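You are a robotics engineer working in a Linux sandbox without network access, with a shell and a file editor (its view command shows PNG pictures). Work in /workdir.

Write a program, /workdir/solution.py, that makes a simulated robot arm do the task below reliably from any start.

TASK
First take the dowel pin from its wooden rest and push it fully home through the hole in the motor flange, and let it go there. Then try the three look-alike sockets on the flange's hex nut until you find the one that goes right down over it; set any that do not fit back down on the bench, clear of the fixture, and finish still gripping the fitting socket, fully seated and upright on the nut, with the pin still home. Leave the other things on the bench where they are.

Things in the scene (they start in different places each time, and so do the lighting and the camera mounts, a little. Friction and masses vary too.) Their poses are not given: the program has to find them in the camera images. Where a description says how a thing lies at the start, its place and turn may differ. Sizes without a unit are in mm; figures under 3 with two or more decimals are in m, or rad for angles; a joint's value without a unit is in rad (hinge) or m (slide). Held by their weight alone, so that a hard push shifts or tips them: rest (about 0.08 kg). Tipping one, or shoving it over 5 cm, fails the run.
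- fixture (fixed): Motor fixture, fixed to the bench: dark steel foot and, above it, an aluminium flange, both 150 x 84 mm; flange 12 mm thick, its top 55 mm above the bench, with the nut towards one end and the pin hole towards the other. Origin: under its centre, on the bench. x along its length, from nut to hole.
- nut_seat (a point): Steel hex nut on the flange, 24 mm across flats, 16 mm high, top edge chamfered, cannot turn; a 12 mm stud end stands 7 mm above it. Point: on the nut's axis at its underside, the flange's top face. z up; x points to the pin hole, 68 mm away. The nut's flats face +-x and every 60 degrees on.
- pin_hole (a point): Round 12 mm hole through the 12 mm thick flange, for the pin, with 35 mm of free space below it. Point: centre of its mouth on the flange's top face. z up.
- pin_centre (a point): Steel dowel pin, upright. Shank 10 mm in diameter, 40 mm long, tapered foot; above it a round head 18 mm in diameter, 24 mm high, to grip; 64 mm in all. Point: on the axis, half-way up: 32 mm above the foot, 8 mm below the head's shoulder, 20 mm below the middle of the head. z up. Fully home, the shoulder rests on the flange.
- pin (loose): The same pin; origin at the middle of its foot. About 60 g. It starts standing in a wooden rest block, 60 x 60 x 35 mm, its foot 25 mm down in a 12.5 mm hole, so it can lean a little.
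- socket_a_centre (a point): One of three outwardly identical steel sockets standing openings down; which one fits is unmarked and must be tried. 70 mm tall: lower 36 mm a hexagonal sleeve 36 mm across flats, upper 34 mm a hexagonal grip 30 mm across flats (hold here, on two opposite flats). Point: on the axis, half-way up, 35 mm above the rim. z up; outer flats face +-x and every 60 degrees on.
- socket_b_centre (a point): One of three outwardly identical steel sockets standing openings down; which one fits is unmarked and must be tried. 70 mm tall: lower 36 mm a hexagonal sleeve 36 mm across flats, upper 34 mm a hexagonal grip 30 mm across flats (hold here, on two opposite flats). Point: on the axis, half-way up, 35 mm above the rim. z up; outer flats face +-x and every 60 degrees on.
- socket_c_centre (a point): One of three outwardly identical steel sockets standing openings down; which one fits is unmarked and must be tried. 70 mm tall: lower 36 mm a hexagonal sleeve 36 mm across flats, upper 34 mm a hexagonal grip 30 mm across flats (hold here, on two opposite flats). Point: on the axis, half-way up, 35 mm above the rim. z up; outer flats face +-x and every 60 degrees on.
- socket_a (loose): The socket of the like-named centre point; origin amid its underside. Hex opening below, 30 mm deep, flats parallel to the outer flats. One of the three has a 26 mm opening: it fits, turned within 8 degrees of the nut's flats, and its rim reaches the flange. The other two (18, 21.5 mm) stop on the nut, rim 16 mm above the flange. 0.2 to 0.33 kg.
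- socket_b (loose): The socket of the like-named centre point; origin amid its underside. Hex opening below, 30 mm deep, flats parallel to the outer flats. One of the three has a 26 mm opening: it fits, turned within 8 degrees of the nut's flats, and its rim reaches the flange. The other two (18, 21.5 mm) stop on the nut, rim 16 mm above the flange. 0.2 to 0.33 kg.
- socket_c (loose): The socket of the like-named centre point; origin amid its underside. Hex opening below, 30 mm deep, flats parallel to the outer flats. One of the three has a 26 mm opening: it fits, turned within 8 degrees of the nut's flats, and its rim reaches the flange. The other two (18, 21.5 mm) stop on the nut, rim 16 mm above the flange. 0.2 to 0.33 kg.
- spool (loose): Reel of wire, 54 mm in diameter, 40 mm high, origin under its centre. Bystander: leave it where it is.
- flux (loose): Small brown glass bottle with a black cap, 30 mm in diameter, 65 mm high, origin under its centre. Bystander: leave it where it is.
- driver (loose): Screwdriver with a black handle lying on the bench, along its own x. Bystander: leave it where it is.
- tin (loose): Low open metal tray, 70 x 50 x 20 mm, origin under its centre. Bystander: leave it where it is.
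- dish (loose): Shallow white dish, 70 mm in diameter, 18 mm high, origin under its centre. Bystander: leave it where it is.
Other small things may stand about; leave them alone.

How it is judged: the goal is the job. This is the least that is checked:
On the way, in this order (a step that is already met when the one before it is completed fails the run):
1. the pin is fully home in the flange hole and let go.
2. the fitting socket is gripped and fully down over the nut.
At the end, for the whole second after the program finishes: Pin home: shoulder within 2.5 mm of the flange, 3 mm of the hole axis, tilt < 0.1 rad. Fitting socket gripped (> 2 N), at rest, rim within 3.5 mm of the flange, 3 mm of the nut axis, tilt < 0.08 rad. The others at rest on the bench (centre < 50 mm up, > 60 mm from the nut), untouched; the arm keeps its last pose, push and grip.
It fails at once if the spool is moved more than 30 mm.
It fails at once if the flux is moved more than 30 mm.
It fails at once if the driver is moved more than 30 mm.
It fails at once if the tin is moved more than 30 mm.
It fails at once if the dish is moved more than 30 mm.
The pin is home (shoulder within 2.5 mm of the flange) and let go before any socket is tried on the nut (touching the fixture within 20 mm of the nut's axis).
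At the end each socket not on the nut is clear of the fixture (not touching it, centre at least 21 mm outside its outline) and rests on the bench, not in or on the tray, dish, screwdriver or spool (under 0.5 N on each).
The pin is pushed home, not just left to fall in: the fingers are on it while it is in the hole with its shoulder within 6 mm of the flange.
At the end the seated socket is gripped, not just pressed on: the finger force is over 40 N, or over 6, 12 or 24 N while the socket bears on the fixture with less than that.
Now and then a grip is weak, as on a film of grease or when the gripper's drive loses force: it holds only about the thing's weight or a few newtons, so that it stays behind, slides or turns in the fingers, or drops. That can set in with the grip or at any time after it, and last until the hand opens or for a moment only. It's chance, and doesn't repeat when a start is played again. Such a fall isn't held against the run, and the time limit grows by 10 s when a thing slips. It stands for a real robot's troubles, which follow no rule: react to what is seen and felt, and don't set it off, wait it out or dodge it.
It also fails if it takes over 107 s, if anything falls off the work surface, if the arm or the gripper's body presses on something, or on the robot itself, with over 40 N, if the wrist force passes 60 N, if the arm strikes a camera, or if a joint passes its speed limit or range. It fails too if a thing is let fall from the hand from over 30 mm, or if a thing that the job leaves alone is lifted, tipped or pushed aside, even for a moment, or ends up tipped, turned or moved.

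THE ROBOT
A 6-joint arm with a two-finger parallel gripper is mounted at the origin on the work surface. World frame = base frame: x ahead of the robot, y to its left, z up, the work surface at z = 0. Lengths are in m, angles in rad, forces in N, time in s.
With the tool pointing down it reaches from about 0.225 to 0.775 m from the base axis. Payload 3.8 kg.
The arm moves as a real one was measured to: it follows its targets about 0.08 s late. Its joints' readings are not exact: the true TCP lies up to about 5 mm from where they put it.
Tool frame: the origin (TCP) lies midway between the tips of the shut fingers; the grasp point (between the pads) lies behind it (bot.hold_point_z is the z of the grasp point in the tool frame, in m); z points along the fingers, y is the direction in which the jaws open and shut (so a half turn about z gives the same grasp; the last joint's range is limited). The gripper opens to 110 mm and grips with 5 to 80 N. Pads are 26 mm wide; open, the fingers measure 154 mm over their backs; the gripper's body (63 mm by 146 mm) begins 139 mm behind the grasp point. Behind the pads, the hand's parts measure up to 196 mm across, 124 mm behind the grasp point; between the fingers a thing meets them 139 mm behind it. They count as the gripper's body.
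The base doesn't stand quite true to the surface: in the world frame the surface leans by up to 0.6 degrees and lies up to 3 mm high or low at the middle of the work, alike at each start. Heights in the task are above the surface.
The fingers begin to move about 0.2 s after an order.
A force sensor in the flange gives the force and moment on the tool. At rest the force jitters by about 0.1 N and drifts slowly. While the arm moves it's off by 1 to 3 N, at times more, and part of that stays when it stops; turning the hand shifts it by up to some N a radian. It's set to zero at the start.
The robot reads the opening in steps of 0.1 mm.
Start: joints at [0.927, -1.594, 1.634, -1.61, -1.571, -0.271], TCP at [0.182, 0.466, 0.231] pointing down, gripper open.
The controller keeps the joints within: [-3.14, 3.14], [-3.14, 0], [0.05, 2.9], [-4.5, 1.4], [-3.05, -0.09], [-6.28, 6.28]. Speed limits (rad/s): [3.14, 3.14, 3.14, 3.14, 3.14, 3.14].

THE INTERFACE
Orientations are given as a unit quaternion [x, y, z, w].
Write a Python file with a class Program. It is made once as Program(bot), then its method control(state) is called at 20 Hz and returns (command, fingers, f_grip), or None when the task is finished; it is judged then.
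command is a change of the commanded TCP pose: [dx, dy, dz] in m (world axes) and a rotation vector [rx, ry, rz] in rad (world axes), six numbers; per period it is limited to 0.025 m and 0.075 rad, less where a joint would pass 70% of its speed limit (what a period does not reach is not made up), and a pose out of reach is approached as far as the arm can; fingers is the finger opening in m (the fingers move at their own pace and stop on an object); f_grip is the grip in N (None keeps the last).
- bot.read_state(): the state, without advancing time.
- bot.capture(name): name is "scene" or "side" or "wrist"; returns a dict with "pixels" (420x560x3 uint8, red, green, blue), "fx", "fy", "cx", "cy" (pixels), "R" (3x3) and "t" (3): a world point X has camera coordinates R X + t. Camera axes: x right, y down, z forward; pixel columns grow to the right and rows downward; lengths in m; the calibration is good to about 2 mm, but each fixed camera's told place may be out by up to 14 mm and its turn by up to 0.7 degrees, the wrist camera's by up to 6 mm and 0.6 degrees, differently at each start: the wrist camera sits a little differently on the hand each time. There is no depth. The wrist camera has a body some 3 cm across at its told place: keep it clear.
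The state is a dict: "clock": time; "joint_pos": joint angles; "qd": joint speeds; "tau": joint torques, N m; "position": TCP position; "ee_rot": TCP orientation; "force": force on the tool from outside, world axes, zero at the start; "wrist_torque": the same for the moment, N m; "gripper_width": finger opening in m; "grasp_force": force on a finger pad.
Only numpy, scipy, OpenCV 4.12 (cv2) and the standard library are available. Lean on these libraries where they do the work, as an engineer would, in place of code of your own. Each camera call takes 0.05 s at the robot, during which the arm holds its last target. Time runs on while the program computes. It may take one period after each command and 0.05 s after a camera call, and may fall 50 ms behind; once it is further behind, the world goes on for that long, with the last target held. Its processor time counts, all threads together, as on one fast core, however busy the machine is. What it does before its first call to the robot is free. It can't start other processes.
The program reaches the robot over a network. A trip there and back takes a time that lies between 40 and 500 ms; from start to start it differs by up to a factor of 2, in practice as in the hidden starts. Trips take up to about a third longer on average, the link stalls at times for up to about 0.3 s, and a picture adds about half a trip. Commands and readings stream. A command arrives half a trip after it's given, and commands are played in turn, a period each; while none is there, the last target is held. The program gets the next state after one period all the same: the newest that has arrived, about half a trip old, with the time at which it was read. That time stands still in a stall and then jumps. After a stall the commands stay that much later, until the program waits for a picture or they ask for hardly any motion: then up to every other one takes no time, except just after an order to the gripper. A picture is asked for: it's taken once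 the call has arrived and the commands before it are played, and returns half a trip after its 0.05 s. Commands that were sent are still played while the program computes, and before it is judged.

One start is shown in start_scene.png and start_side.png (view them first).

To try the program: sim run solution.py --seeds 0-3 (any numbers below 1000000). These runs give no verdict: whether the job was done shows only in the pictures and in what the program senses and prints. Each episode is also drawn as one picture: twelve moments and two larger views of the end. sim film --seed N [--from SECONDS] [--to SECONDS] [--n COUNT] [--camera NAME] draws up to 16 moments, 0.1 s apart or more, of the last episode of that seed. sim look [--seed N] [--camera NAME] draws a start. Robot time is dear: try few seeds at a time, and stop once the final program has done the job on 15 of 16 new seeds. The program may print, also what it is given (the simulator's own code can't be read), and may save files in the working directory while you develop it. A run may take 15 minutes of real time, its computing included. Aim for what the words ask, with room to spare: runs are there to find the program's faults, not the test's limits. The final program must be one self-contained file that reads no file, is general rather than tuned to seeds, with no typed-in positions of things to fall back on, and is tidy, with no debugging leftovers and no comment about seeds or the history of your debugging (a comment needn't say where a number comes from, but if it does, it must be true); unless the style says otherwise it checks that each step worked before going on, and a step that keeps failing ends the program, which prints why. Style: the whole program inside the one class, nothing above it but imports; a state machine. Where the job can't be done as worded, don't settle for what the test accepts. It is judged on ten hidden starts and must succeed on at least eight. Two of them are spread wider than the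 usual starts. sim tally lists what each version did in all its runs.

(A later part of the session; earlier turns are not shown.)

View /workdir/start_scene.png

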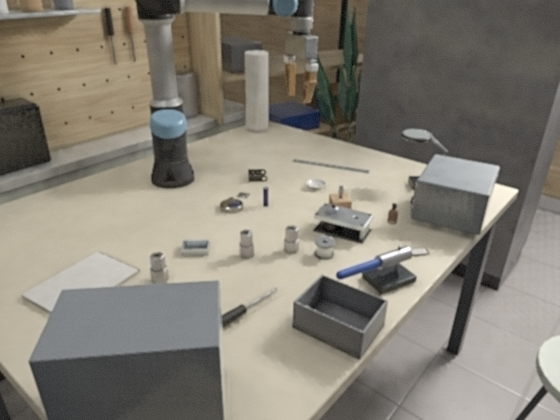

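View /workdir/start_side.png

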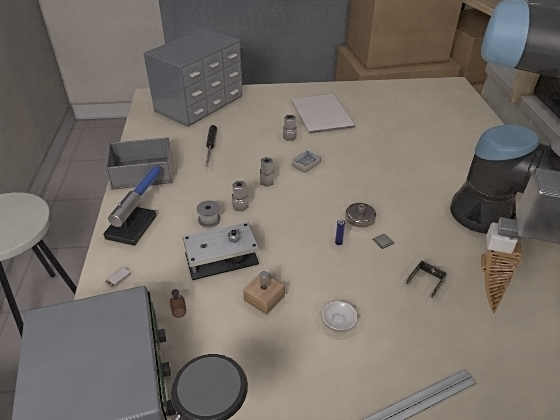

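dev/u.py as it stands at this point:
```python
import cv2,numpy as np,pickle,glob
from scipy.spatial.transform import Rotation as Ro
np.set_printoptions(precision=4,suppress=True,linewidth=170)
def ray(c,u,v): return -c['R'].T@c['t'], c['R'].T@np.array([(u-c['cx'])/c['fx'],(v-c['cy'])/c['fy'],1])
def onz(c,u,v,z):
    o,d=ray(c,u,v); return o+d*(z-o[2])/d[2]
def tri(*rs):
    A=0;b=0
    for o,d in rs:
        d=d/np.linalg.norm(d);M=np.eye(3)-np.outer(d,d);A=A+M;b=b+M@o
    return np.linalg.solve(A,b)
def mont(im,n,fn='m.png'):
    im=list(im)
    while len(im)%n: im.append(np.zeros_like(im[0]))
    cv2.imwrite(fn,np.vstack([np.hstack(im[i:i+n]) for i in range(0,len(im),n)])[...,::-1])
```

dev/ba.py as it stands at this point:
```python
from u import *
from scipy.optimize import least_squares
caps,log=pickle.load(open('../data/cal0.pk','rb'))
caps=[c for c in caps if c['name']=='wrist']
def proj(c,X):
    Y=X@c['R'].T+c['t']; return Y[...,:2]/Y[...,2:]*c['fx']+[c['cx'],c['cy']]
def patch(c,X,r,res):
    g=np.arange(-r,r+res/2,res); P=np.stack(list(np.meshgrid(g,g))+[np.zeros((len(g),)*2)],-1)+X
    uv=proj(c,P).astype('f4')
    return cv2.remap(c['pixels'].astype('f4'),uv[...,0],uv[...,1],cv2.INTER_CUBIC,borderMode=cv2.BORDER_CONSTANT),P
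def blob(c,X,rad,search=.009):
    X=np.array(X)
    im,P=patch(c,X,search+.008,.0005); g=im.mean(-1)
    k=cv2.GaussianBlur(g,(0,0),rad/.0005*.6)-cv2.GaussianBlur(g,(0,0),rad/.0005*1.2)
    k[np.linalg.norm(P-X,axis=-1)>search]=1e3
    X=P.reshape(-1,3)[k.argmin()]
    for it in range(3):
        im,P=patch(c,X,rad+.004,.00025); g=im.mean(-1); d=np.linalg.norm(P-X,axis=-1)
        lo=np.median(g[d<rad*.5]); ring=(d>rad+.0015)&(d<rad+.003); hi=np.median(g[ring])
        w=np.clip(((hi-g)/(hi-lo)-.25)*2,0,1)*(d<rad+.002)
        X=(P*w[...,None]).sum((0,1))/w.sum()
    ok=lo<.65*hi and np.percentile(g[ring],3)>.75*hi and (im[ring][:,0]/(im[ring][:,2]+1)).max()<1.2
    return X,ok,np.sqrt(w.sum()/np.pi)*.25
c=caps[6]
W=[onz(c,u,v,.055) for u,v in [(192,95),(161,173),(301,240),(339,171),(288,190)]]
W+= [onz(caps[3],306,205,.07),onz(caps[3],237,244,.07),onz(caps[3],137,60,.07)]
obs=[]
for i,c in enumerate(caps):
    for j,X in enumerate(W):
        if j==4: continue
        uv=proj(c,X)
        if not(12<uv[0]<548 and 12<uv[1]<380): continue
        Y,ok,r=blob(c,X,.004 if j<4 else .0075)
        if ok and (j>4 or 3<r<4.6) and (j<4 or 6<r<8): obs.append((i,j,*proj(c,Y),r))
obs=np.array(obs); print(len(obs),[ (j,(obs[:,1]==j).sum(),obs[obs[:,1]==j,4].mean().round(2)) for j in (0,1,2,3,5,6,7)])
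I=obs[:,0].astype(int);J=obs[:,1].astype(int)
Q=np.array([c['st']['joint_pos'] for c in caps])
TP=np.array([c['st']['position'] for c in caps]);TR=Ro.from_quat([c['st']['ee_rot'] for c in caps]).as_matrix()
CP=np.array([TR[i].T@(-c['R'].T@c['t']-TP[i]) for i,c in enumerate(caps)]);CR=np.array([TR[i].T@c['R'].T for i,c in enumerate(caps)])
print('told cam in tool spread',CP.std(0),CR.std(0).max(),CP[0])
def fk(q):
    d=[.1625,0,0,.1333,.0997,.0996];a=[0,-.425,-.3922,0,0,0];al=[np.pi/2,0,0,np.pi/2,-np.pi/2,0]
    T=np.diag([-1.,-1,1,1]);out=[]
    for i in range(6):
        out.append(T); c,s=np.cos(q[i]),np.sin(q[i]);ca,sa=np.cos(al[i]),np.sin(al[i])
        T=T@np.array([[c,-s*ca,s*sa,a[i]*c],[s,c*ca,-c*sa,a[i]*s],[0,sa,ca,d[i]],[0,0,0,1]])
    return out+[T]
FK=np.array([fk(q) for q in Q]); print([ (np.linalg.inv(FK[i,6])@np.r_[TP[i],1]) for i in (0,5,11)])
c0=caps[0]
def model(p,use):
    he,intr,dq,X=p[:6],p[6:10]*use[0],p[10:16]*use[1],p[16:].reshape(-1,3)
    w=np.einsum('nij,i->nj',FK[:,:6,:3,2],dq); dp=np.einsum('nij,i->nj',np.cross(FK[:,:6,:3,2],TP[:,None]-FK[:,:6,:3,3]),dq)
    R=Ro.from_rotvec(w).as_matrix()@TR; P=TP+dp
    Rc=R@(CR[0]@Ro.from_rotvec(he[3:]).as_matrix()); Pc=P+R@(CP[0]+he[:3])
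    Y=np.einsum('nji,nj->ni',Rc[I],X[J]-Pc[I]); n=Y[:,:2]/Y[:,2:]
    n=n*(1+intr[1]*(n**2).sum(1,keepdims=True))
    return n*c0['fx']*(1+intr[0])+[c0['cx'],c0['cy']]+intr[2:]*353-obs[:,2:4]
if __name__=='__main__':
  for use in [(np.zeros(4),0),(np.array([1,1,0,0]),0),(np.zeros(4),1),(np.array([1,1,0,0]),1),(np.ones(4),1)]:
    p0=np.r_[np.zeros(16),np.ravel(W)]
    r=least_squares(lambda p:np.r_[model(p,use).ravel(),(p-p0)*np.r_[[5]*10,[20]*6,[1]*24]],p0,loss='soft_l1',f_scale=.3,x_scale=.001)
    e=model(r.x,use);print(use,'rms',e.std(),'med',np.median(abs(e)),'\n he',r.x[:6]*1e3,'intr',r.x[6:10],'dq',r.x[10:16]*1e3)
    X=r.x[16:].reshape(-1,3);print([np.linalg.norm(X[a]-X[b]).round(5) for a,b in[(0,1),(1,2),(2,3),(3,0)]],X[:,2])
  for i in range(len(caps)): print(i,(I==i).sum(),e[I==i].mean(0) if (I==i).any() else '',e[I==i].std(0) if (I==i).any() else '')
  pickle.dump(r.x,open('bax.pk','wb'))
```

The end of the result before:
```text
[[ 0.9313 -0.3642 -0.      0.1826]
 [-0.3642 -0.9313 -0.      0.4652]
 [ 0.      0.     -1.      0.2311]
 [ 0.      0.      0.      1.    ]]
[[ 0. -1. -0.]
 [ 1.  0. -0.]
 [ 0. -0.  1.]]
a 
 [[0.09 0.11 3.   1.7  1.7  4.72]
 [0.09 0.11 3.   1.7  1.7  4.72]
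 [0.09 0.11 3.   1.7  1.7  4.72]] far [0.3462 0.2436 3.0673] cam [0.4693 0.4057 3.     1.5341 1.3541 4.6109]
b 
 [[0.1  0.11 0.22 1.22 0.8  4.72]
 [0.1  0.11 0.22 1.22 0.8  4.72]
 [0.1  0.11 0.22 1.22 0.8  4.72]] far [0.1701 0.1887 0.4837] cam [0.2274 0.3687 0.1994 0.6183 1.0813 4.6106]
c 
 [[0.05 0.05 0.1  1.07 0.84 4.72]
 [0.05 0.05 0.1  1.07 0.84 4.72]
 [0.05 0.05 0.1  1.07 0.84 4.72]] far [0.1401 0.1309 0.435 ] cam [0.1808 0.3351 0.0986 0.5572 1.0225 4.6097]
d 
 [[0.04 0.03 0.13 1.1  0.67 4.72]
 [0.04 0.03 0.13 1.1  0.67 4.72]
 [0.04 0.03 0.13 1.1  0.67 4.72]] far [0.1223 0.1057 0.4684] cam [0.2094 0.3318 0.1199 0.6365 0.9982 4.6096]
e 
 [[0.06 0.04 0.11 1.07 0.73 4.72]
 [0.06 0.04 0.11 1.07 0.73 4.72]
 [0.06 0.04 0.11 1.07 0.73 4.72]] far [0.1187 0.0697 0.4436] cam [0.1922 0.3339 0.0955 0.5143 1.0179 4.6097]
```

```bash
cd /workdir/dev; cat > t1.py <<'E'
from geo import *
out=[]
cw=[dict(c,R=Rc[i].T,t=-Rc[i].T@Pc[i]) for i,c in enumerate(caps)]
for i in (0,21):
    im,_=patch(cw[i],np.array([.647,.206,.071]),.05,.1/280);im=im[:280,:280]; out.append(np.clip(im*1.4,0,255).astype('u1'))
    b=np.median(caps[i]['pixels'][:220].reshape(-1,3),0);print(b)
    L=np.log((im+4)/(b+4))
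    for k in (L[...,0]-L[...,1],L[...,0]-L[...,2]): out.append(np.repeat(np.clip(128+k*300,0,255).astype('u1')[...,None],3,2))
for i,j in [(0,5),(0,6),(1,6),(2,5),(2,6),(2,7),(18,5),(18,6),(19,5),(19,6),(20,7),(4,7)]:
    im,_=patch(cw[i],X[j],.03,.06/280);out.append(np.clip(im[:280,:280]*1.4,0,255).astype('u1'))
mont(out,6,'../m.png')
for i in (0,13,14,15,16):
    w=caps[i]['st']['gripper_width']
    im=caps[i]['pixels'].copy()
    for s in(1,-1):
        pts=np.array([[x,s*(w/2+y),z] for x in(-.015,.015) for y,z in[(-.002,.003),(.004,.003),(.03,-.06),(.045,-.11),(.06,-.11),(.06,-.16),(-.002,-.16)]])
        cv2.polylines(im,[cv2.convexHull(proj(ct[i],pts).astype('i4'))],True,(0,255,0))
    out.append(im)
mont(out[-5:],3,'../m2.png')
E
python3 t1.py 2>&1 | tail -2
```

View /workdir/m.png

View /workdir/m2.png

```text
[111. 104.  95.]
[125. 116. 105.]
```

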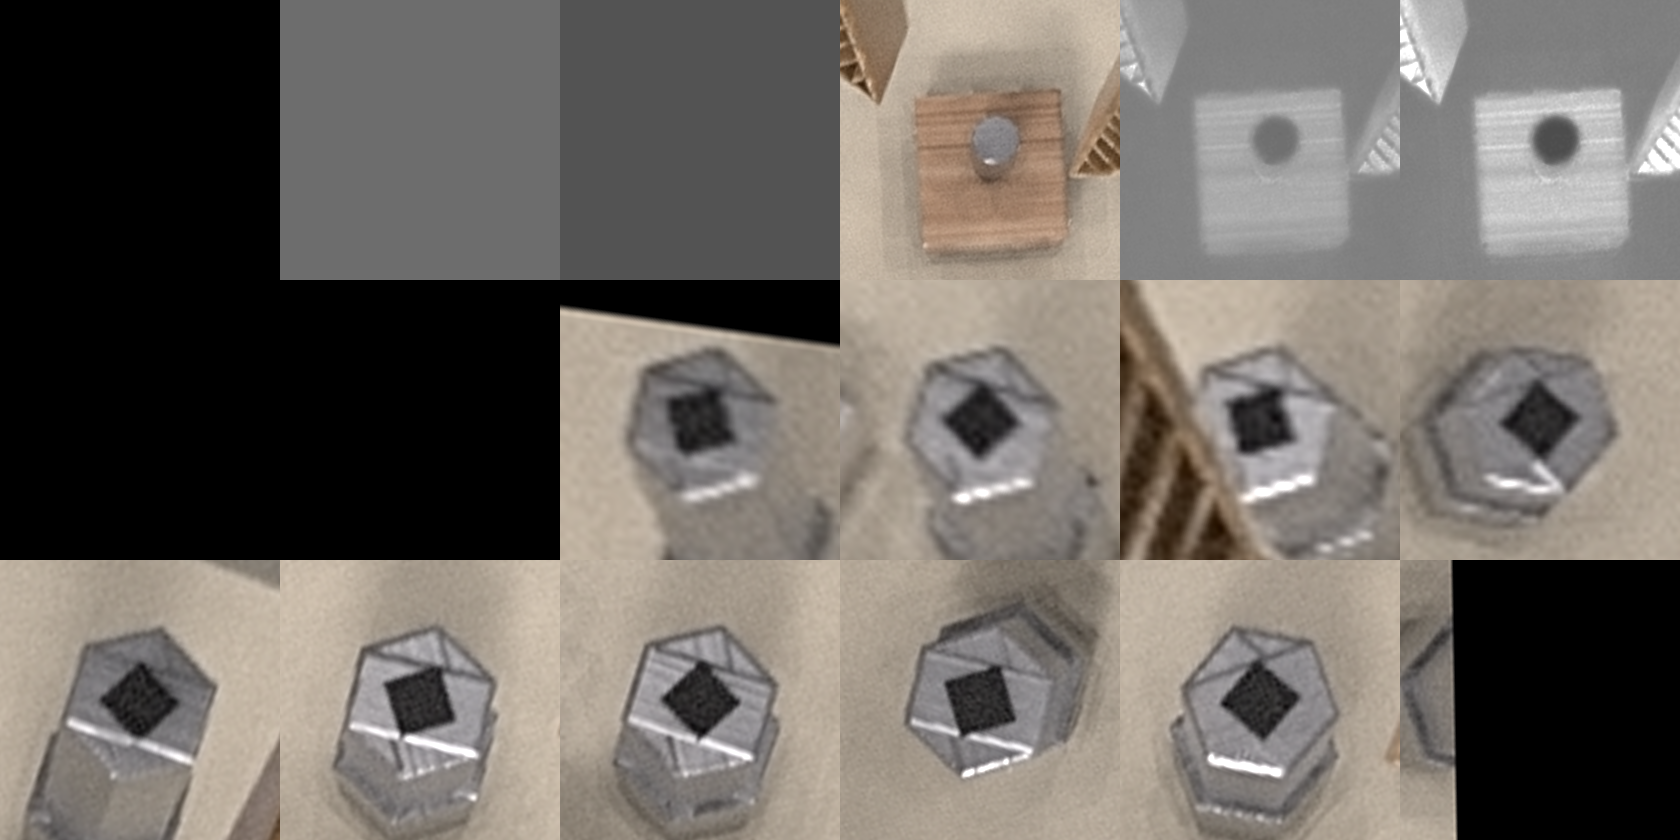

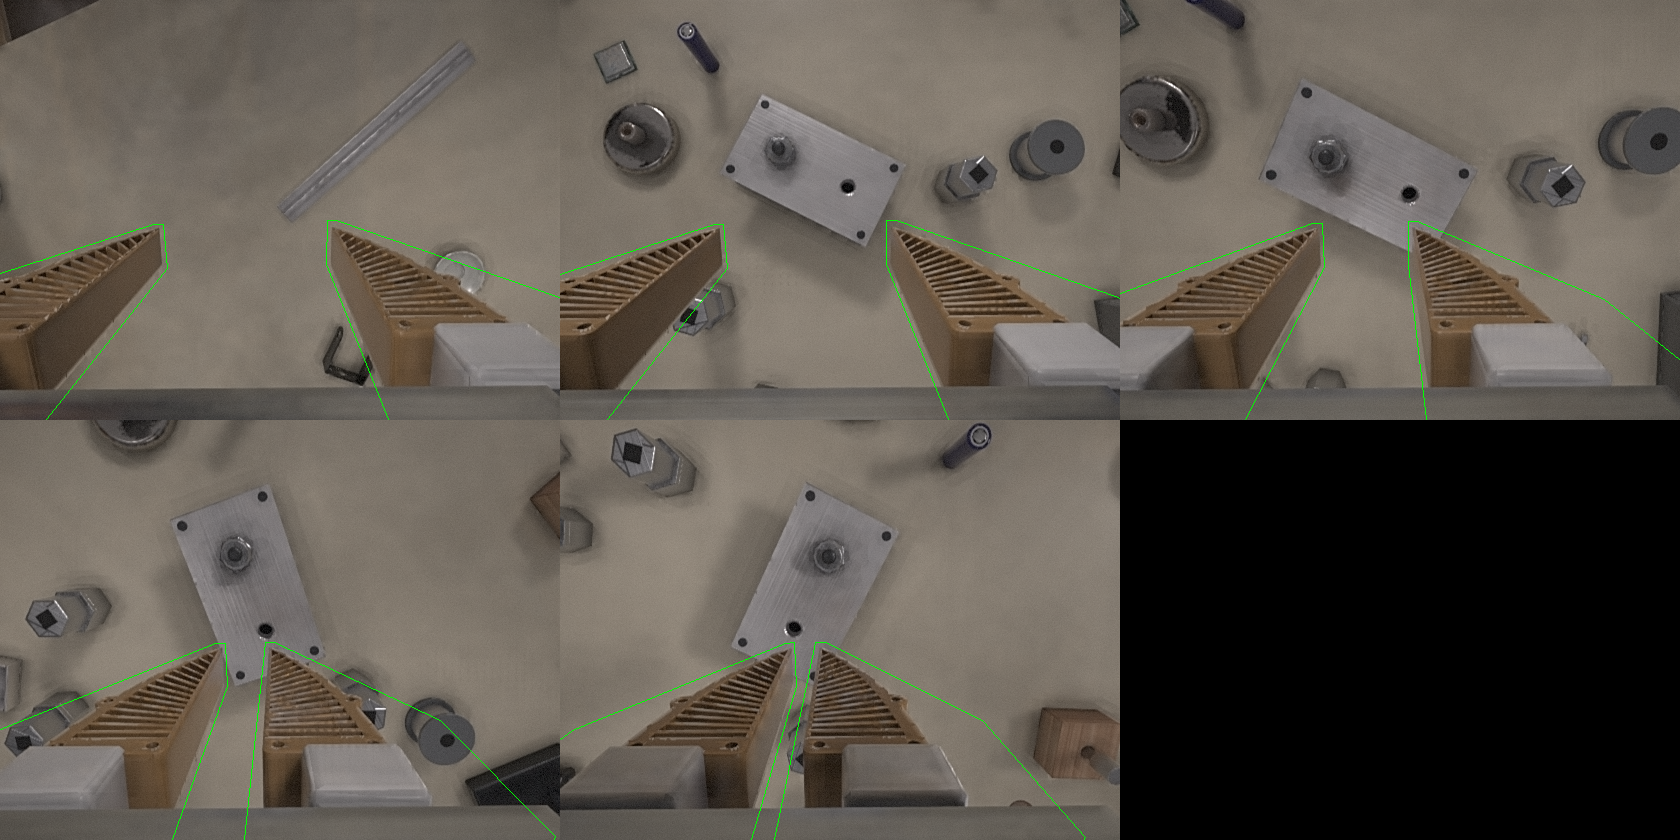

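```bash
cd /workdir; cat > solution.py <<'E'
import cv2
import numpy as np
from scipy.ndimage import gaussian_filter1d
from scipy.optimize import least_squares
from scipy.spatial.transform import Rotation


class Program:
    PERIOD = 0.05
    DH = ((0.1625, 0, np.pi / 2), (0, -0.425, 0), (0, -0.3922, 0),
          (0.1333, 0, np.pi / 2), (0.0997, 0, -np.pi / 2), (0.0996, 0, 0))
    FLANGE_TOP = 0.055
    HOLE, NUT = (0.036, 0, 0.055), (-0.032, 0, 0.055)
    SCREWS = np.array([(x, y, 0.0555) for x in (-0.0665, 0.0665) for y in (-0.034, 0.034)])
    SURVEY = ((0.49, 0.28), (0.49, 0.03), (0.49, -0.22),
              (0.36, -0.3), (0.34, 0), (0.36, 0.3), (0.56, 0.2), (0.56, -0.2))
    PRIOR = np.array([0.003] * 3 + [0.005] * 3 + [1e-4, 0.004, 0.004, 0.004, 0.006, 0.015]
                     + [1, 1, 0.01, 0.006, 0.006, 1])
    HOME_YAW = -np.pi / 2

    class Failure(Exception):
        pass

    def __init__(self, bot):
        cv2.setNumThreads(1)
        self.bot = bot
        self.machine = self.run()
        self.opening, self.grip = 0.11, 25.0
        self.model = np.zeros(18)
        self.sightings = []
        self.views = []
        self.mount = None
        self.bench = np.eye(4)
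        self.sockets = []

    def control(self, state):
        self.state = state
        return next(self.machine, None)

    def run(self):
        self.sent = self.told_pose(self.state)
        self.goal = self.sent.copy()
        step = self.survey
        try:
            while step:
                self.say(step.__name__)
                step = yield from step()
        except self.Failure as why:
            self.say(f"giving up: {why}")

    def say(self, text):
        print(f"{self.state['clock']:6.1f} s  {text}")

    # ---- states

    def survey(self):
        self.photo()
        fixture = self.rest = None
        for n, (x, y) in enumerate(self.SURVEY):
            yield from self.move(self.pose((x, y, 0.36)) @ self.down(-np.pi))
            yield from self.look()
            if n < 2:
                continue
            views = self.views[1:]
            fixture = self.find_fixture(views)
            if fixture is None:
                continue
            self.start_model(fixture, views)
            self.rest = self.find_rest(views)
            self.sockets = self.find_sockets(views)
            if self.rest is not None and len(self.sockets) >= 3:
                return self.calibrate
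        raise self.Failure("could not find the fixture, the pin's rest and three sockets")

    def calibrate(self):
        for yaw, tilt in ((-np.pi, (0.35, 0, 0)), (-2.0, (0, -0.3, 0)), (-0.9, (0, 0.3, 0))):
            aim = self.bench @ self.pose((0, 0, self.FLANGE_TOP))
            yield from self.move(self.pose(aim[:3, 3]) @ self.down(yaw) @ self.pose(turn=tilt)
                                 @ self.pose((0.05, 0, -0.085)))
            view = yield from self.look()
            self.sight_screws(view)
            self.adjust()
        return self.pick_pin

    def pick_pin(self):
        self.opening = 0.04
        hand = self.upright(self.HOME_YAW)
        top = self.at_height(self.rest, 0.074)
        yield from self.move(self.pose(top) @ hand @ self.pose((0.069, 0.022, -0.04)))
        view = yield from self.look()
        block = self.fit_rest(view, self.rest)
        top, q = self.fit_pin(view, self.pose(self.at_height(block, 0.074)) @ self.upright(0, False), 0.008)
        self.say(f"block {block} top {top[:3, 3]} q {q}")
        grasp = self.pose(top[:3, 3]) @ hand @ self.pose((0, 0, 0.020))
        yield from self.move(self.raised(grasp, 0.032))
        yield from self.move(grasp, speed=0.1)
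        yield from self.close(0.018)
        view = yield from self.look()
        yield from self.move(self.raised(grasp, 0.085))
        view = yield from self.look()
        return self.insert_pin

    def insert_pin(self):
        home = self.pose((self.bench @ self.pose(self.HOLE))[:3, 3]) @ self.upright(self.HOME_YAW) @ self.pose((0, 0, -0.004))
        yield from self.move(self.raised(home, 0.08))
        view = yield from self.look()
        self.sight_screws(view)
        self.adjust()
        home = self.pose((self.bench @ self.pose(self.HOLE))[:3, 3]) @ self.upright(self.HOME_YAW) @ self.pose((0, 0, -0.004))
        yield from self.move(self.raised(home, 0.043), speed=0.15)
        view = yield from self.look()
        hit = yield from self.feel(self.raised(home, 0.034), 0.01, 5)
        if not hit:
            hit = yield from self.feel(self.raised(home, 0.003), 0.03, 8)
        if not hit:
            hit = yield from self.feel(self.raised(home, -0.003), 0.006, 8)
        self.say(f"hit {hit} at {self.height(self.hand()) - self.height(home)}")
        view = yield from self.look()
        yield from self.open(0.04)
        yield from self.move(self.raised(home, 0.06))
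        view = yield from self.look()
        return self.pick_socket

    def pick_socket(self):
        if not self.sockets:
            raise self.Failure("no socket fits")
        self.opening = 0.046
        top = self.sockets.pop(0)
        yaw = self.nearest_flat(top, self.HOME_YAW)
        yield from self.move(self.pose(top[:3, 3]) @ self.upright(yaw) @ self.pose((0, 0, -0.04)))
        view = yield from self.look()
        new, q = self.fit_socket(view, top)
        self.say(f"socket {new[:3, 3] - top[:3, 3]} {q}")
        top = new
        yaw = self.nearest_flat(top, yaw)
        self.grasp = self.pose(top[:3, 3]) @ self.upright(yaw) @ self.pose((0, 0, 0.028))
        yield from self.move(self.grasp, speed=0.15)
        yield from self.close(0.030)
        view = yield from self.look()
        yield from self.move(self.raised(self.grasp, 0.095))
        view = yield from self.look()
        return self.try_socket

    def try_socket(self):
        nut = self.bench @ self.pose(self.NUT)
        yaw = self.nearest_flat(nut, self.yaw(self.goal))
        seat = self.pose(nut[:3, 3]) @ self.upright(yaw) @ self.pose((0, 0, -0.042))
        yield from self.move(self.raised(seat, 0.04))
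        view = yield from self.look()
        yield from self.move(self.raised(seat, 0.019), speed=0.1)
        yield from self.wait(0.3)
        hit = yield from self.feel(self.raised(seat, 0.011), 0.006, 6)
        if not hit:
            hit = yield from self.feel(self.raised(seat, 0.002), 0.02, 8)
        if not hit:
            hit = yield from self.feel(self.raised(seat, -0.003), 0.006, 6)
        gap = self.height(self.hand()) - self.height(seat)
        self.say(f"hit {hit} at {gap}")
        view = yield from self.look()
        if gap < 0.003:
            self.grip = 60
            yield from self.wait(1.0)
            view = yield from self.look()
            return None
        yield from self.move(self.raised(seat, 0.04))
        yield from self.move(self.raised(self.grasp, 0.095))
        yield from self.move(self.raised(self.grasp, 0.003), speed=0.2)
        yield from self.wait(0.3)
        hit = yield from self.feel(self.raised(self.grasp, -0.003), 0.008, 4)
        self.say(f"down {hit} at {self.height(self.hand()) - self.height(self.grasp)}")
        yield from self.open(0.046)
        yield from self.move(self.raised(self.grasp, 0.068))
        return self.pick_socket

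    # ---- poses

    @staticmethod
    def pose(shift=(0, 0, 0), turn=(0, 0, 0)):
        pose = np.eye(4)
        pose[:3, :3] = cv2.Rodrigues(np.array(turn, float))[0]
        pose[:3, 3] = shift
        return pose

    @staticmethod
    def apply(pose, points):
        return np.asarray(points) @ pose[:3, :3].T + pose[:3, 3]

    @staticmethod
    def difference(a, b):
        return np.r_[b[:3, 3] - a[:3, 3], Rotation.from_matrix(b[:3, :3] @ a[:3, :3].T).as_rotvec()]

    def nudged(self, pose, step):
        out = self.pose(pose[:3, 3] + step[:3], step[3:])
        out[:3, :3] = out[:3, :3] @ pose[:3, :3]
        return out

    @staticmethod
    def yaw(pose):
        return np.arctan2(pose[1, 0], pose[0, 0])

    def down(self, yaw):
        return self.pose(turn=(0, 0, yaw)) @ self.pose(turn=(np.pi, 0, 0))

    def upright(self, yaw, down=True):
        lean = self.pose(turn=np.cross((0, 0, 1), self.bench[:3, 2]))
        return lean @ (self.down(yaw) if down else self.pose(turn=(0, 0, yaw)))

    def raised(self, pose, by):
        return self.pose(by * self.bench[:3, 2]) @ pose

    def height(self, pose):
        return (pose[:3, 3] - self.bench[:3, 3]) @ self.bench[:3, 2]

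    def at_height(self, point, height):
        return point + (height - self.height(self.pose(point))) * self.bench[:3, 2]

    def nearest_flat(self, hexagon, yaw):
        return yaw + (self.yaw(hexagon) + np.pi / 2 - yaw + np.pi / 6) % (np.pi / 3) - np.pi / 6

    # ---- arm

    def told_pose(self, state):
        return self.pose(state["position"], Rotation.from_quat(state["ee_rot"]).as_rotvec())

    def jacobian(self, state):
        frame, columns = np.diag([-1.0, -1, 1, 1]), []
        for angle, (d, a, twist) in zip(state["joint_pos"], self.DH):
            columns.append((frame[:3, 2], state["position"] - frame[:3, 3]))
            frame = frame @ self.pose((0, 0, d), (0, 0, angle)) @ self.pose((a, 0, 0), (twist, 0, 0))
        axes, levers = np.array(columns).transpose(1, 0, 2)
        return np.c_[np.cross(axes, levers), axes].T

    def hand(self):
        return self.nudged(self.told_pose(self.state), self.jacobian(self.state) @ self.model[6:12])

    def tick(self):
        told = self.nudged(self.goal, -self.jacobian(self.state) @ self.model[6:12])
        step = self.difference(self.sent, told)
        step /= max(1, np.linalg.norm(step[:3]) / 0.0249, np.linalg.norm(step[3:]) / 0.0749)
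        self.sent = self.nudged(self.sent, step)
        yield step, self.opening, self.grip

    def wait(self, seconds):
        for _ in range(round(seconds / self.PERIOD)):
            yield from self.tick()

    def move(self, target, speed=0.45, accel=1.8):
        start = self.goal
        way = self.difference(start, target)
        length, angle = np.linalg.norm(way[:3]), np.linalg.norm(way[3:])
        seconds = max(1.5 * length / speed, np.sqrt(6 * length / accel), 1.5 * angle / 1.45, np.sqrt(angle), 0.1)
        for u in np.linspace(0, 1, int(np.ceil(seconds / self.PERIOD)) + 1)[1:]:
            self.goal = self.nudged(start, way * u * u * (3 - 2 * u))
            yield from self.tick()

    def feel(self, target, speed, limit):
        start, zero = self.goal, self.state["force"].copy()
        way = self.difference(start, target)
        count = int(np.ceil(np.linalg.norm(way[:3]) / speed / self.PERIOD))
        for n in range(1, count + 6):
            self.goal = self.nudged(start, way * min(n / count, 1))
            yield from self.tick()
            if (self.state["force"] - zero)[2] > limit:
                self.goal = self.raised(self.goal, self.height(self.hand()) - self.height(self.goal))
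                yield from self.wait(0.3)
                return True
        return False

    def close(self, width):
        self.opening = 0.0
        yield from self.wait(0.7)

    def open(self, width):
        self.opening = width
        yield from self.wait(0.5)

    # ---- camera

    def look(self):
        yield from self.wait(0.15)
        return self.photo()

    def photo(self):
        shot = self.bot.capture("wrist")
        self.state = self.bot.read_state()
        camera = np.linalg.inv(np.r_[np.c_[shot["R"], shot["t"]], [[0, 0, 0, 1]]])
        if self.mount is None:
            self.mount = np.linalg.inv(self.told_pose(self.state)) @ camera
            self.focal = np.array([shot["fx"], shot["fy"]])
            self.centre = np.array([shot["cx"], shot["cy"]])
        view = self.make_view(shot["pixels"], camera @ np.linalg.inv(self.mount), self.state)
        self.views.append(view)
        return view

    def make_view(self, pixels, told, state):
        view = {"told": told, "jacobian": self.jacobian(state)}
        clear = np.ones(pixels.shape[:2], np.uint8)
        clear[378:] = 0
        to_camera = np.linalg.inv(self.nudged(self.mount, self.model[:6]))
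        profile = ((-0.002, 0.003), (0.004, 0.003), (0.03, -0.06), (0.06, -0.11), (0.06, -0.16), (-0.002, -0.16))
        for side in (-1, 1):
            finger = [(x, side * (state["gripper_width"] / 2 + y), z) for x in (-0.016, 0.016) for y, z in profile]
            cv2.fillConvexPoly(clear, cv2.convexHull(self.pixel(to_camera, finger).astype(np.int32)), 0)
        colour = pixels.astype(np.float32)
        bench = np.median(colour[:220:4, ::4].reshape(-1, 3), axis=0)
        view["clear"] = clear.astype(np.float32)
        view["grey"] = colour.sum(axis=2) / bench.sum()
        view["warm"] = np.log((colour[..., 0] + 8) / (colour[..., 2] + 8) * (bench[2] + 8) / (bench[0] + 8))
        return view

    def view_hand(self, view, model=None):
        model = self.model if model is None else model
        return self.nudged(view["told"], view["jacobian"] @ model[6:12])

    def camera(self, view, model=None):
        model = self.model if model is None else model
        return self.view_hand(view, model) @ self.nudged(self.mount, model[:6])

    def pixel(self, to_camera, points):
        seen = self.apply(to_camera, points)
        return seen[..., :2] / np.maximum(seen[..., 2:], 1e-3) * self.focal + self.centre

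    def project(self, view, points, model=None):
        return self.pixel(np.linalg.inv(self.camera(view, model)), points)

    def sample(self, view, channel, plane, xy):
        points = np.concatenate([xy, np.zeros_like(xy[..., :1])], axis=-1)
        uv = self.pixel(np.linalg.inv(self.camera(view)) @ plane, points).astype(np.float32)
        return cv2.remap(view[channel], uv, None, cv2.INTER_LINEAR if channel == "clear" else cv2.INTER_CUBIC,
                         borderMode=cv2.BORDER_CONSTANT if channel == "clear" else cv2.BORDER_REPLICATE)

    def top_view(self, view, channel, corner, size, cell):
        """Resample the picture on the plane of pose `corner`: cell (row, col) lies at (col, row) * cell."""
        to_camera = np.linalg.inv(self.camera(view)) @ corner
        lens = np.array([[self.focal[0], 0, self.centre[0]], [0, self.focal[1], self.centre[1]], [0, 0, 1]])
        warp = lens @ to_camera[:3, [0, 1, 3]] @ np.diag([cell, cell, 1])
        return cv2.warpPerspective(view[channel], warp, size, flags=cv2.INTER_LINEAR | cv2.WARP_INVERSE_MAP)

    def map_corner(self, height):
        return self.pose(self.at_height(np.array([0.2, -0.56, 0]), height)) @ self.upright(0, False)

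    # ---- outlines

    @staticmethod
    def circle(radius, count=32):
        angle = np.arange(count) * 2 * np.pi / count
        normals = np.c_[np.cos(angle), np.sin(angle)]
        return radius * normals, normals

    def polygon(self, sides, across, count=8):
        middles, normals = self.circle(across / 2, sides)
        along = np.linspace(-0.7, 0.7, count)[:, None] * across / 2 * np.tan(np.pi / sides)
        points = middles[:, None] + along * (normals[:, None, ::-1] * (-1, 1))
        return points.reshape(-1, 2), np.repeat(normals, count, axis=0)

    def slopes(self, view, channel, plane, outline, reach):
        points, normals = outline
        offsets = np.linspace(-reach, reach, 2 * round(reach / 0.0002) + 1)
        values = self.sample(view, channel, plane, points[:, None] + offsets[:, None] * normals[:, None])
        return offsets, gaussian_filter1d(values, 2, axis=1, order=1) * 5

    def fit_outline(self, view, channel, plane, outline, reach, sign=1):
        points, normals = outline
        turn = points[:, 0] * normals[:, 1] - points[:, 1] * normals[:, 0]
        design = np.c_[normals, turn / 0.01, np.ones(len(points))]
        for span in (reach, 0.002):
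            offsets, slope = self.slopes(view, channel, plane, outline, span)
            slope = sign * slope
            peak = slope.max(axis=1, keepdims=True)
            near = np.abs(offsets - offsets[slope.argmax(axis=1), None]) < 0.0015
            crest = np.maximum(slope - 0.6 * peak, 0) * near + 1e-9
            edge = crest @ offsets / crest.sum(axis=1)
            weight = np.ones(len(points))
            for scale in (1e-3, 5e-4, 3e-4, 2e-4, 2e-4):
                fit = np.linalg.solve(design.T * weight @ design + 1e-3 * np.eye(4), design.T * weight @ edge)
                miss = edge - design @ fit
                weight = 1 / (1 + (miss / scale) ** 2)
            plane = plane @ self.pose((fit[0], fit[1], 0), (0, 0, fit[2] / 0.01))
        return plane, {"share": np.mean(np.abs(miss) < 0.0005), "slope": float(np.median(peak)), "grown": fit[3]}

    def dark_spots(self, view, height, radius, ring, ratio):
        """Places on a level plane where a disc is darker than every part of a ring around it."""
        corner, cell, size = self.map_corner(height), 0.0015, (420, 750)
        grey = self.top_view(view, "grey", corner, size, cell)
        clear = self.top_view(view, "clear", corner, size, cell)
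        core = cv2.GaussianBlur(grey, (0, 0), 0.45 * radius / cell)
        reach = round(ring / cell)
        kernel = cv2.circle(np.zeros((2 * reach + 1,) * 2, np.uint8), (reach, reach), reach, 1)
        around = cv2.erode(cv2.GaussianBlur(grey * clear, (0, 0), 0.8), kernel)
        dark = core / (around + 1e-3) + (clear < 0.99)
        rows, cols = np.nonzero((dark < ratio) & (dark == cv2.erode(dark, np.ones((7, 7)))))
        return self.apply(corner, np.c_[cols, rows, 0 * rows] * cell)

    # ---- finding things

    def find_fixture(self, views):
        best, found = 0, None
        for view in views:
            spots = self.dark_spots(view, self.FLANGE_TOP, 0.004, 0.0065, 0.8)
            gaps = np.linalg.norm(spots[:, None] - spots, axis=2)
            for i, j in zip(*np.nonzero(np.abs(gaps - 0.133) < 0.007)):
                along = spots[j] - spots[i]
                guess = self.pose((spots[i] + spots[j]) / 2) @ self.upright(np.arctan2(along[1], along[0]), False)
                for side in (-0.034, 0.034):
                    flange = guess @ self.pose((0, side, 0))
                    screws = self.apply(flange, self.SCREWS * (1, 1, 0))
                    count = np.sum(np.linalg.norm(screws[:, None] - spots, axis=2).min(axis=1) < 0.005)
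                    hole, nut = (self.sample(view, "grey", flange @ self.pose((x, 0, 0)),
                                             np.array([self.circle(r)[0] for r in (0.002, 0.011)])).mean(axis=1)
                                 for x in (self.HOLE[0], self.NUT[0]))
                    score = count + 1 - nut[1] / hole[1]
                    if count >= 3 and hole[0] < 0.7 * hole[1] and nut[1] < hole[1] and score > best:
                        best, found = score, flange @ self.pose((0, 0, -self.FLANGE_TOP))
        return found

    def start_model(self, fixture, views):
        self.model[:] = 0
        self.model[12:] = *fixture[:2, 3], 0, 0, 0, self.yaw(fixture)
        self.start = self.model.copy()
        self.bench = fixture
        self.sightings = []
        for view in views:
            self.sight_screws(view, 0.014)
        self.adjust()

    def fixture_pose(self, model):
        return self.pose(model[12:15], (*model[15:17], 0)) @ self.pose(turn=(0, 0, model[17]))

    def sight_screws(self, view, search=0.01):
        cell, reach = 0.001, round(search / 0.001)
        corner = self.bench @ self.pose((-0.1, -0.07, self.SCREWS[0, 2]))
        grey, clear = (self.top_view(view, name, corner, (200, 140), cell) for name in ("grey", "clear"))
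        dark = cv2.GaussianBlur(grey, (0, 0), 4) - cv2.GaussianBlur(grey, (0, 0), 2)
        dark *= cv2.erode(clear, np.ones((11, 11))) > 0.99
        votes = sum(dark[r - reach:r + reach + 1, c - reach:c + reach + 1]
                    for c, r in np.round((self.SCREWS[:, :2] + (0.1, 0.07)) / cell).astype(int))
        shift = (np.array(cv2.minMaxLoc(votes)[3]) - reach) * cell
        found, pixels = [], []
        for screw in self.SCREWS:
            plane = self.bench @ self.pose(screw + (*shift, 0))
            if self.sample(view, "clear", plane, self.circle(0.006)[0][None]).min() < 0.99:
                continue
            plane, fit = self.fit_outline(view, "grey", plane, self.circle(0.004), 0.003)
            if fit["share"] > 0.8 and fit["slope"] > 0.06 and abs(fit["grown"]) < 0.0007:
                found.append(screw)
                pixels.append(self.project(view, plane[:3, 3]))
        if len(found) >= 2:
            self.sightings.append((view, np.array(found), np.array(pixels)))
        return len(found)

    def misfit(self, model):
        fixture = self.fixture_pose(model)
        return np.concatenate([(self.project(view, self.apply(fixture, screws), model) - pixels).ravel()
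                               for view, screws, pixels in self.sightings])

    def adjust(self):
        def cost(model):
            miss = self.misfit(model) / 0.08
            return np.r_[miss / (1 + (miss / 3) ** 2) ** 0.25, (model - self.start) / self.PRIOR]
        self.model = least_squares(cost, self.model, x_scale=0.001, ftol=1e-3, max_nfev=12).x
        self.bench = self.fixture_pose(self.model)
        self.goal = self.nudged(self.sent, self.jacobian(self.state) @ self.model[6:12])

    def find_rest(self, views):
        corner, cell, size = self.map_corner(0.03), 0.003, (210, 375)
        disc = cv2.circle(np.zeros((23, 23), np.float32), (11, 11), 11, 1, -1)
        best, found = 0.55, None
        for view in views:
            wood = (self.top_view(view, "warm", corner, size, cell) > 0.15) \
                & (self.top_view(view, "clear", corner, size, cell) > 0.99)
            cover = cv2.filter2D(wood.astype(np.float32), -1, disc / disc.sum())
            around = cv2.blur(wood.astype(np.float32), (45, 45))
            _, score, _, (col, row) = cv2.minMaxLoc(cv2.GaussianBlur(cover - np.maximum(around - 0.35, 0), (0, 0), 2))
            if score > best:
                best, found = score, self.apply(corner, (col * cell, row * cell, 0))
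        return found

    def fit_rest(self, view, near):
        corner = self.pose(self.at_height(near, 0.035)) @ self.upright(0, False) @ self.pose((-0.07, -0.07, 0))
        warm, clear = (self.top_view(view, name, corner, (280, 280), 0.0005) for name in ("warm", "clear"))
        wood = ((cv2.GaussianBlur(warm, (0, 0), 1.5) > 0.15) & (clear > 0.99)).astype(np.uint8)
        contours = cv2.findContours(wood, cv2.RETR_EXTERNAL, cv2.CHAIN_APPROX_SIMPLE)[0]
        (col, row), _, angle = cv2.minAreaRect(max(contours, key=cv2.contourArea))
        plane = corner @ self.pose((col * 0.0005, row * 0.0005, 0), (0, 0, np.radians(angle)))
        plane, fit = self.fit_outline(view, "warm", plane, self.polygon(4, 0.06, 12), 0.004, -1)
        self.say(f"rest {fit}")
        return plane[:3, 3]

    def fit_pin(self, view, top, search):
        reach = round((search + 0.012) / 0.0005)
        corner = top @ self.pose((-reach * 0.0005, -reach * 0.0005, 0))
        warm = self.top_view(view, "warm", corner, (2 * reach + 1,) * 2, 0.0005)
        disc = cv2.circle(np.ones((49, 49), np.float32), (24, 24), 18, 0, -1)
        col, row = cv2.minMaxLoc(cv2.matchTemplate(warm, disc, cv2.TM_CCOEFF))[3]
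        top = corner @ self.pose(((col + 24) * 0.0005, (row + 24) * 0.0005, 0))
        return self.fit_outline(view, "warm", top, self.circle(0.009, 48), 0.002)

    def fit_socket(self, view, top, search=0.006):
        reach = round((search + 0.01) / 0.0005)
        corner = top @ self.pose((-reach * 0.0005, -reach * 0.0005, 0))
        grey = self.top_view(view, "grey", corner, (2 * reach + 1,) * 2, 0.0005)
        disc = cv2.circle(np.ones((41, 41), np.float32), (20, 20), 14, 0, -1)
        col, row = cv2.minMaxLoc(cv2.matchTemplate(grey, disc, cv2.TM_CCOEFF_NORMED))[3]
        top = corner @ self.pose(((col + 20) * 0.0005, (row + 20) * 0.0005, 0))
        ring, normals = self.circle(0.0073, 64)
        wave = self.sample(view, "grey", top, ring[None])[0] @ (normals @ (1, 1j)) ** 4
        top = top @ self.pose(turn=(0, 0, np.angle(wave) / 4))
        top, fit = self.fit_outline(view, "grey", top, self.polygon(4, 0.0125), 0.0025)
        choices = [top, top @ self.pose(turn=(0, 0, np.pi / 2))]
        scores = [sum(np.abs(self.slopes(view, name, choice, self.polygon(6, 0.03), 0.0016)[1]
                             .reshape(6, 8, -1).mean(axis=1)).max(axis=1).mean() for name in ("grey", "warm"))
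                  for choice in choices]
        fit["hexagon"] = max(scores) / min(scores)
        return choices[int(np.argmax(scores))], fit

    def triangulate(self, rays):
        across = [np.eye(3) - np.outer(d, d) / (d @ d) for _, d in rays]
        return np.linalg.solve(sum(across), sum(a @ o for a, (o, _) in zip(across, rays)))

    def find_sockets(self, views):
        groups = []
        for view in views:
            for spot in self.dark_spots(view, 0.07, 0.006, 0.011, 0.6):
                if np.all(np.abs(self.apply(np.linalg.inv(self.bench), spot)[:2]) < (0.08, 0.05)):
                    continue
                top, fit = self.fit_socket(view, self.pose(spot) @ self.upright(0, False), 0.003)
                self.say(f"cand {top[:3, 3].round(4)} {np.degrees(self.yaw(top)) % 60:.1f} { {k: round(float(v), 4) for k, v in fit.items()} }")
                if fit["share"] < 0.8 or abs(fit["grown"]) > 0.0008:
                    continue
                group = next((g for g in groups if np.linalg.norm(g[0][1][:3, 3] - top[:3, 3]) < 0.008), None)
                if group is None:
                    groups.append(group := [])
                group.append((fit["hexagon"], top))
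        groups.sort(key=lambda group: -sum(score - 1 for score, _ in group))
        return [max(group, key=lambda seen: seen[0])[1] for group in groups[:3]]
E
cat > dev/wrap.txt <<'E'


import pickle as _pk, time as _tm
_Base = Program
class _Bot:
    def __init__(s, bot, prog): s.b=bot; s.p=prog; s.hold_point_z=bot.hold_point_z
    def read_state(s): return s.b.read_state()
    def capture(s, n):
        c=s.b.capture(n); s.p._caps.append(dict(c,name=n,st=s.b.read_state(),model=s.p.model.copy(),step=s.p._last)); return c
class Program(_Base):
    def __init__(s, bot):
        s._caps=[]; s._log=[]; s._said=[]; s._last=''; s._id=int(_tm.time()*10)%10**7
        super().__init__(_Bot(bot,s))
    def say(s,t):
        s._said.append((s.state['clock'],t))
        if ' ' not in t: s._last=t
        super().say(t)
    def _dump(s):
        _pk.dump((s._caps,s._log,s._said),open(f'data/r{s._id}.pk','wb'))
    def control(s, st):
        t=_tm.process_time()
        try: out=super().control(st)
        except Exception:
            s._dump(); print('rec',s._id); raise
        s._log.append(dict(st,goal=s.goal.copy(),sent=s.sent.copy(),open=s.opening,grip=s.grip,cpu=_tm.process_time()-t,step=s._last))
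        if out is None or (st['clock']>104 and not hasattr(s,'_d')):
            s._d=1; s._dump(); print('rec',s._id,'cpu',round(sum(l['cpu'] for l in s._log),2))
        return out
E
cat > dev/go.sh <<'E'
#!/bin/bash
cd /workdir; cat solution.py dev/wrap.txt $2 > dev/rec.py; sim run dev/rec.py --seeds $1
E
chmod +x dev/go.sh
cat >> dev/u.py <<'E'
import sys; sys.path.insert(0,'/workdir')
def load(i): return pickle.load(open(f'/workdir/data/r{i}.pk','rb'))
def replay(caps):
    from solution import Program
    class B:
        hold_point_z=-.0189
        def capture(s,n): return s.c
        def read_state(s): return s.c['st']
    b=B();P=Program(b);V=[]
    for c in caps:
        if c['name']!='wrist': continue
        b.c=c; P.model=c.get('model',P.model).copy(); v=P.photo(); v['pixels']=c['pixels']; v['cap']=c; V.append(v)
    P.sent=P.told_pose(P.state)
    return P,V
E
cd dev; cat > t2.py <<'E'
from u import *
import time
caps,log=pickle.load(open('../data/cal0.pk','rb'))
P,V=replay(caps)
t=time.time();f=P.find_fixture(V[1:4]);print(f,time.time()-t)
P.start_model(f,V[1:4]);print(P.model,[len(s[1]) for s in P.sightings],P.misfit(P.model).std(),time.time()-t)
print(P.find_rest(V[1:4]),time.time()-t)
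S=P.find_sockets(V[1:4]);print([s[:3,3] for s in S],time.time()-t)
for i in (4,10,12,13,16):
    print(P.sight_screws(V[i]));P.adjust();print(P.model*1e3,P.misfit(P.model).std(),time.time()-t)
for v in V[18:21]:
  for s in S:
    s=P.pose(P.at_height(s[:3,3],.07))@P.upright(0,False)
    T,q=P.fit_socket(v,s);print(T[:3,3],np.degrees(P.yaw(T))%60,q)
r=P.fit_rest(V[21],P.find_rest(V[1:4]));print(r,P.fit_pin(V[21],P.pose(P.at_height(r,.074)),.008))
E
python3 t2.py
```

```text
[[ 0.8944  0.4472  0.      0.4833]
 [-0.4472  0.8944  0.     -0.0557]
 [ 0.      0.      1.      0.    ]
 [ 0.      0.      0.      1.    ]] 0.04390525817871094
[-0.      0.     -0.0001  0.0092 -0.0001  0.0017 -0.     -0.0003 -0.0033 -0.0032  0.0034  0.0154  0.4817 -0.0594 -0.0016  0.005   0.0001 -0.4832] [4, 4, 3] 0.04587504171307902 0.08667135238647461
[0.644  0.1959 0.0297] 0.1029355525970459
  32.1 s  cand [ 0.3775 -0.1865  0.0678] 14.9 {'share': 0.9062, 'slope': 0.2491, 'grown': -0.0001, 'hexagon': 1.681}
  32.1 s  cand [ 0.6276 -0.0697  0.0684] 39.3 {'share': 0.9688, 'slope': 0.3005, 'grown': -0.0001, 'hexagon': 2.3267}
  32.1 s  cand [0.2039 0.2015 0.0698] 49.3 {'share': 0.625, 'slope': 0.2111, 'grown': -0.0001, 'hexagon': 1.2408}
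  32.1 s  cand [ 0.4267 -0.2892  0.0673] 18.8 {'share': 1.0, 'slope': 0.3003, 'grown': -0.0002, 'hexagon': 2.0973}
  32.1 s  cand [ 0.6278 -0.0696  0.0684] 41.2 {'share': 1.0, 'slope': 0.2923, 'grown': -0.0002, 'hexagon': 2.0881}
  32.1 s  cand [ 0.4266 -0.2893  0.0673] 16.5 {'share': 0.9688, 'slope': 0.3832, 'grown': -0.0003, 'hexagon': 2.2367}
  32.1 s  cand [ 0.3774 -0.1865  0.0678] 14.5 {'share': 0.9375, 'slope': 0.285, 'grown': -0.0002, 'hexagon': 1.776}
  32.1 s  cand [ 0.6279 -0.0697  0.0684] 41.4 {'share': 1.0, 'slope': 0.303, 'grown': -0.0001, 'hexagon': 2.1813}
[array([ 0.6276, -0.0697,  0.0684]), array([ 0.4266, -0.2893,  0.0673]), array([ 0.3774, -0.1865,  0.0678])] 0.1545405387878418
4
[   0.0108    0.0581   -0.1204    9.1582   -1.9019    1.7261    0.        0.4564   -3.2156   -3.3164    3.1556   15.6288  482.5498  -59.4667   -1.8671    4.1401
   -0.2023 -483.8243] 0.04355149422034031 0.18674898147583008
4
[  -2.3965    2.9903   -0.9421    8.7035   -2.4131    2.4476   -0.        0.4166   -3.8399   -2.9742    2.4132   15.8306  485.256   -56.8233   -0.7333    3.4357
   -1.0043 -484.7228] 0.04136727436888651 0.24922466278076172
4
[  -2.672     2.9787    0.7269    7.7685   -2.1936    2.6563    0.       -0.0132   -3.5312   -3.5553    1.3536   16.9795  485.4204  -57.0268   -2.3437    3.9674
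   -1.0949 -486.231 ] 0.04387078580062733 0.29688596725463867
4
[  -2.4268    3.0094    1.2076    7.7398   -3.2633    2.5198   -0.0001    0.9871   -5.2561   -2.5168    0.8033   17.8128  485.7458  -57.3971   -2.5837    3.9563
   -1.1479 -486.9302] 0.04862876351431946 0.32979655265808105
3
[  -2.4037    2.9912    1.2108    7.7149   -3.3208    2.4226   -0.0002    0.9416   -5.2554   -2.5419    0.7699   17.9529  485.7621  -57.4439   -2.5589    3.7801
   -1.1278 -487.0291] 0.049499942318436206 0.3586416244506836
[ 0.6213 -0.0758  0.0675] 50.21420926744891 {'share': np.float64(0.75), 'slope': 0.041953809559345245, 'grown': np.float64(-0.0006315129392794485), 'hexagon': np.float32(3.4795334)}
[ 0.4297 -0.287   0.0665] 17.914806733515448 {'share': np.float64(1.0), 'slope': 0.3628671169281006, 'grown': np.float64(-6.457033475113487e-05), 'hexagon': np.float32(2.821868)}
[ 0.3811 -0.1841  0.0668] 12.994377899595023 {'share': np.float64(0.9375), 'slope': 0.5545824766159058, 'grown': np.float64(-6.148241688827561e-05), 'hexagon': np.float32(3.0790706)}
[ 0.6218 -0.0764  0.0675] 5.129197100657223 {'share': np.float64(0.4375), 'slope': 0.03728051111102104, 'grown': np.float64(0.00027370031379390594), 'hexagon': np.float32(1.0023605)}
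[ 0.4299 -0.2872  0.0665] 16.985162578525696 {'share': np.float64(0.96875), 'slope': 0.5018376708030701, 'grown': np.float64(-0.00010772267064102542), 'hexagon': np.float32(3.3109791)}
[ 0.3811 -0.1842  0.0668] 13.82762675323265 {'share': np.float64(0.96875), 'slope': 0.47444742918014526, 'grown': np.float64(-1.3236416665206549e-05), 'hexagon': np.float32(2.433686)}
[ 0.6318 -0.0682  0.0676] 40.97120244855971 {'share': np.float64(1.0), 'slope': 0.4587504267692566, 'grown': np.float64(-1.6715812522995146e-05), 'hexagon': np.float32(3.3313894)}
[ 0.4206 -0.2953  0.0665] 34.42971784761101 {'share': np.float64(0.3125), 'slope': 0.02493242733180523, 'grown': np.float64(-8.142030496015041e-05), 'hexagon': np.float32(1.019708)}
[ 0.3713 -0.1921  0.0668] 4.850814693129749 {'share': np.float64(0.375), 'slope': 0.025701243430376053, 'grown': np.float64(-0.0001564980389693695), 'hexagon': np.float32(1.0023886)}
  32.1 s  rest {'share': np.float64(0.4375), 'slope': 0.055105336010456085, 'grown': np.float64(7.524004307222526e-05)}
[0.6525 0.2063 0.0336] (array([[ 1.    , -0.    ,  0.    ,  0.6525],
       [ 0.    ,  1.    ,  0.    ,  0.2066],
       [ 0.    ,  0.    ,  1.    ,  0.0726],
       [ 0.    ,  0.    ,  0.    ,  1.    ]]), {'share': np.float64(0.9375), 'slope': 0.10952742397785187, 'grown': np.float64(-0.00027607574729033945)})
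```

```bash
cd /workdir; python3 - <<'E'
s=open('solution.py').read()
s=s.replace("""            self.adjust()
        return self.pick_pin
""","""            self.adjust()
        self.rest = self.find_rest(self.views[1:-3])
        self.sockets = self.find_sockets(self.views[1:])
        return self.pick_pin
""")
s=s.replace("""                self.say(f"cand""","""                0 and self.say(f"cand""")
open('solution.py','w').write(s)
E
dev/go.sh 0
```

```text
seed 0: ran (34.38 s, 0.33 s of it while the program computed)
  peaks (forces smoothed over 0.04 s; joint_speed as a share of its limit): {'wrist_N': 16.25, 'joint_speed': 0.65}
  printed:
       0.0 s  survey
       4.6 s  calibrate
       9.7 s  pick_pin
      11.2 s  rest {'share': np.float64(0.6875), 'slope': 0.06113140285015106, 'grown': np.float64(0.0005951838357554682)}
      11.2 s  block [0.65249705 0.206529   0.03404588] top [0.65224854 0.20630627 0.07304494] q {'share': np.float64(0.9166666666666666), 'slope': 0.13112565875053406, 'grown': np.float64(-0.00029205817192154773)}
      14.2 s  insert_pin
      20.0 s  hit True at 9.583342672027373e-05
      21.8 s  pick_socket
      23.1 s  socket [ 2.90138820e-04 -1.14991697e-04 -4.23635639e-08] {'share': np.float64(0.96875), 'slope': 0.6041945815086365, 'grown': np.float64(-4.4274834597333114e-05), 'hexagon': np.float32(3.4482973)}
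      25.9 s  try_socket
      31.2 s  hit False at -0.0026008541782028827
    rec 2223021 cpu 0.71
seed 0 drawn, picture: /workdir/pics/film_3_0.png
1 run
```

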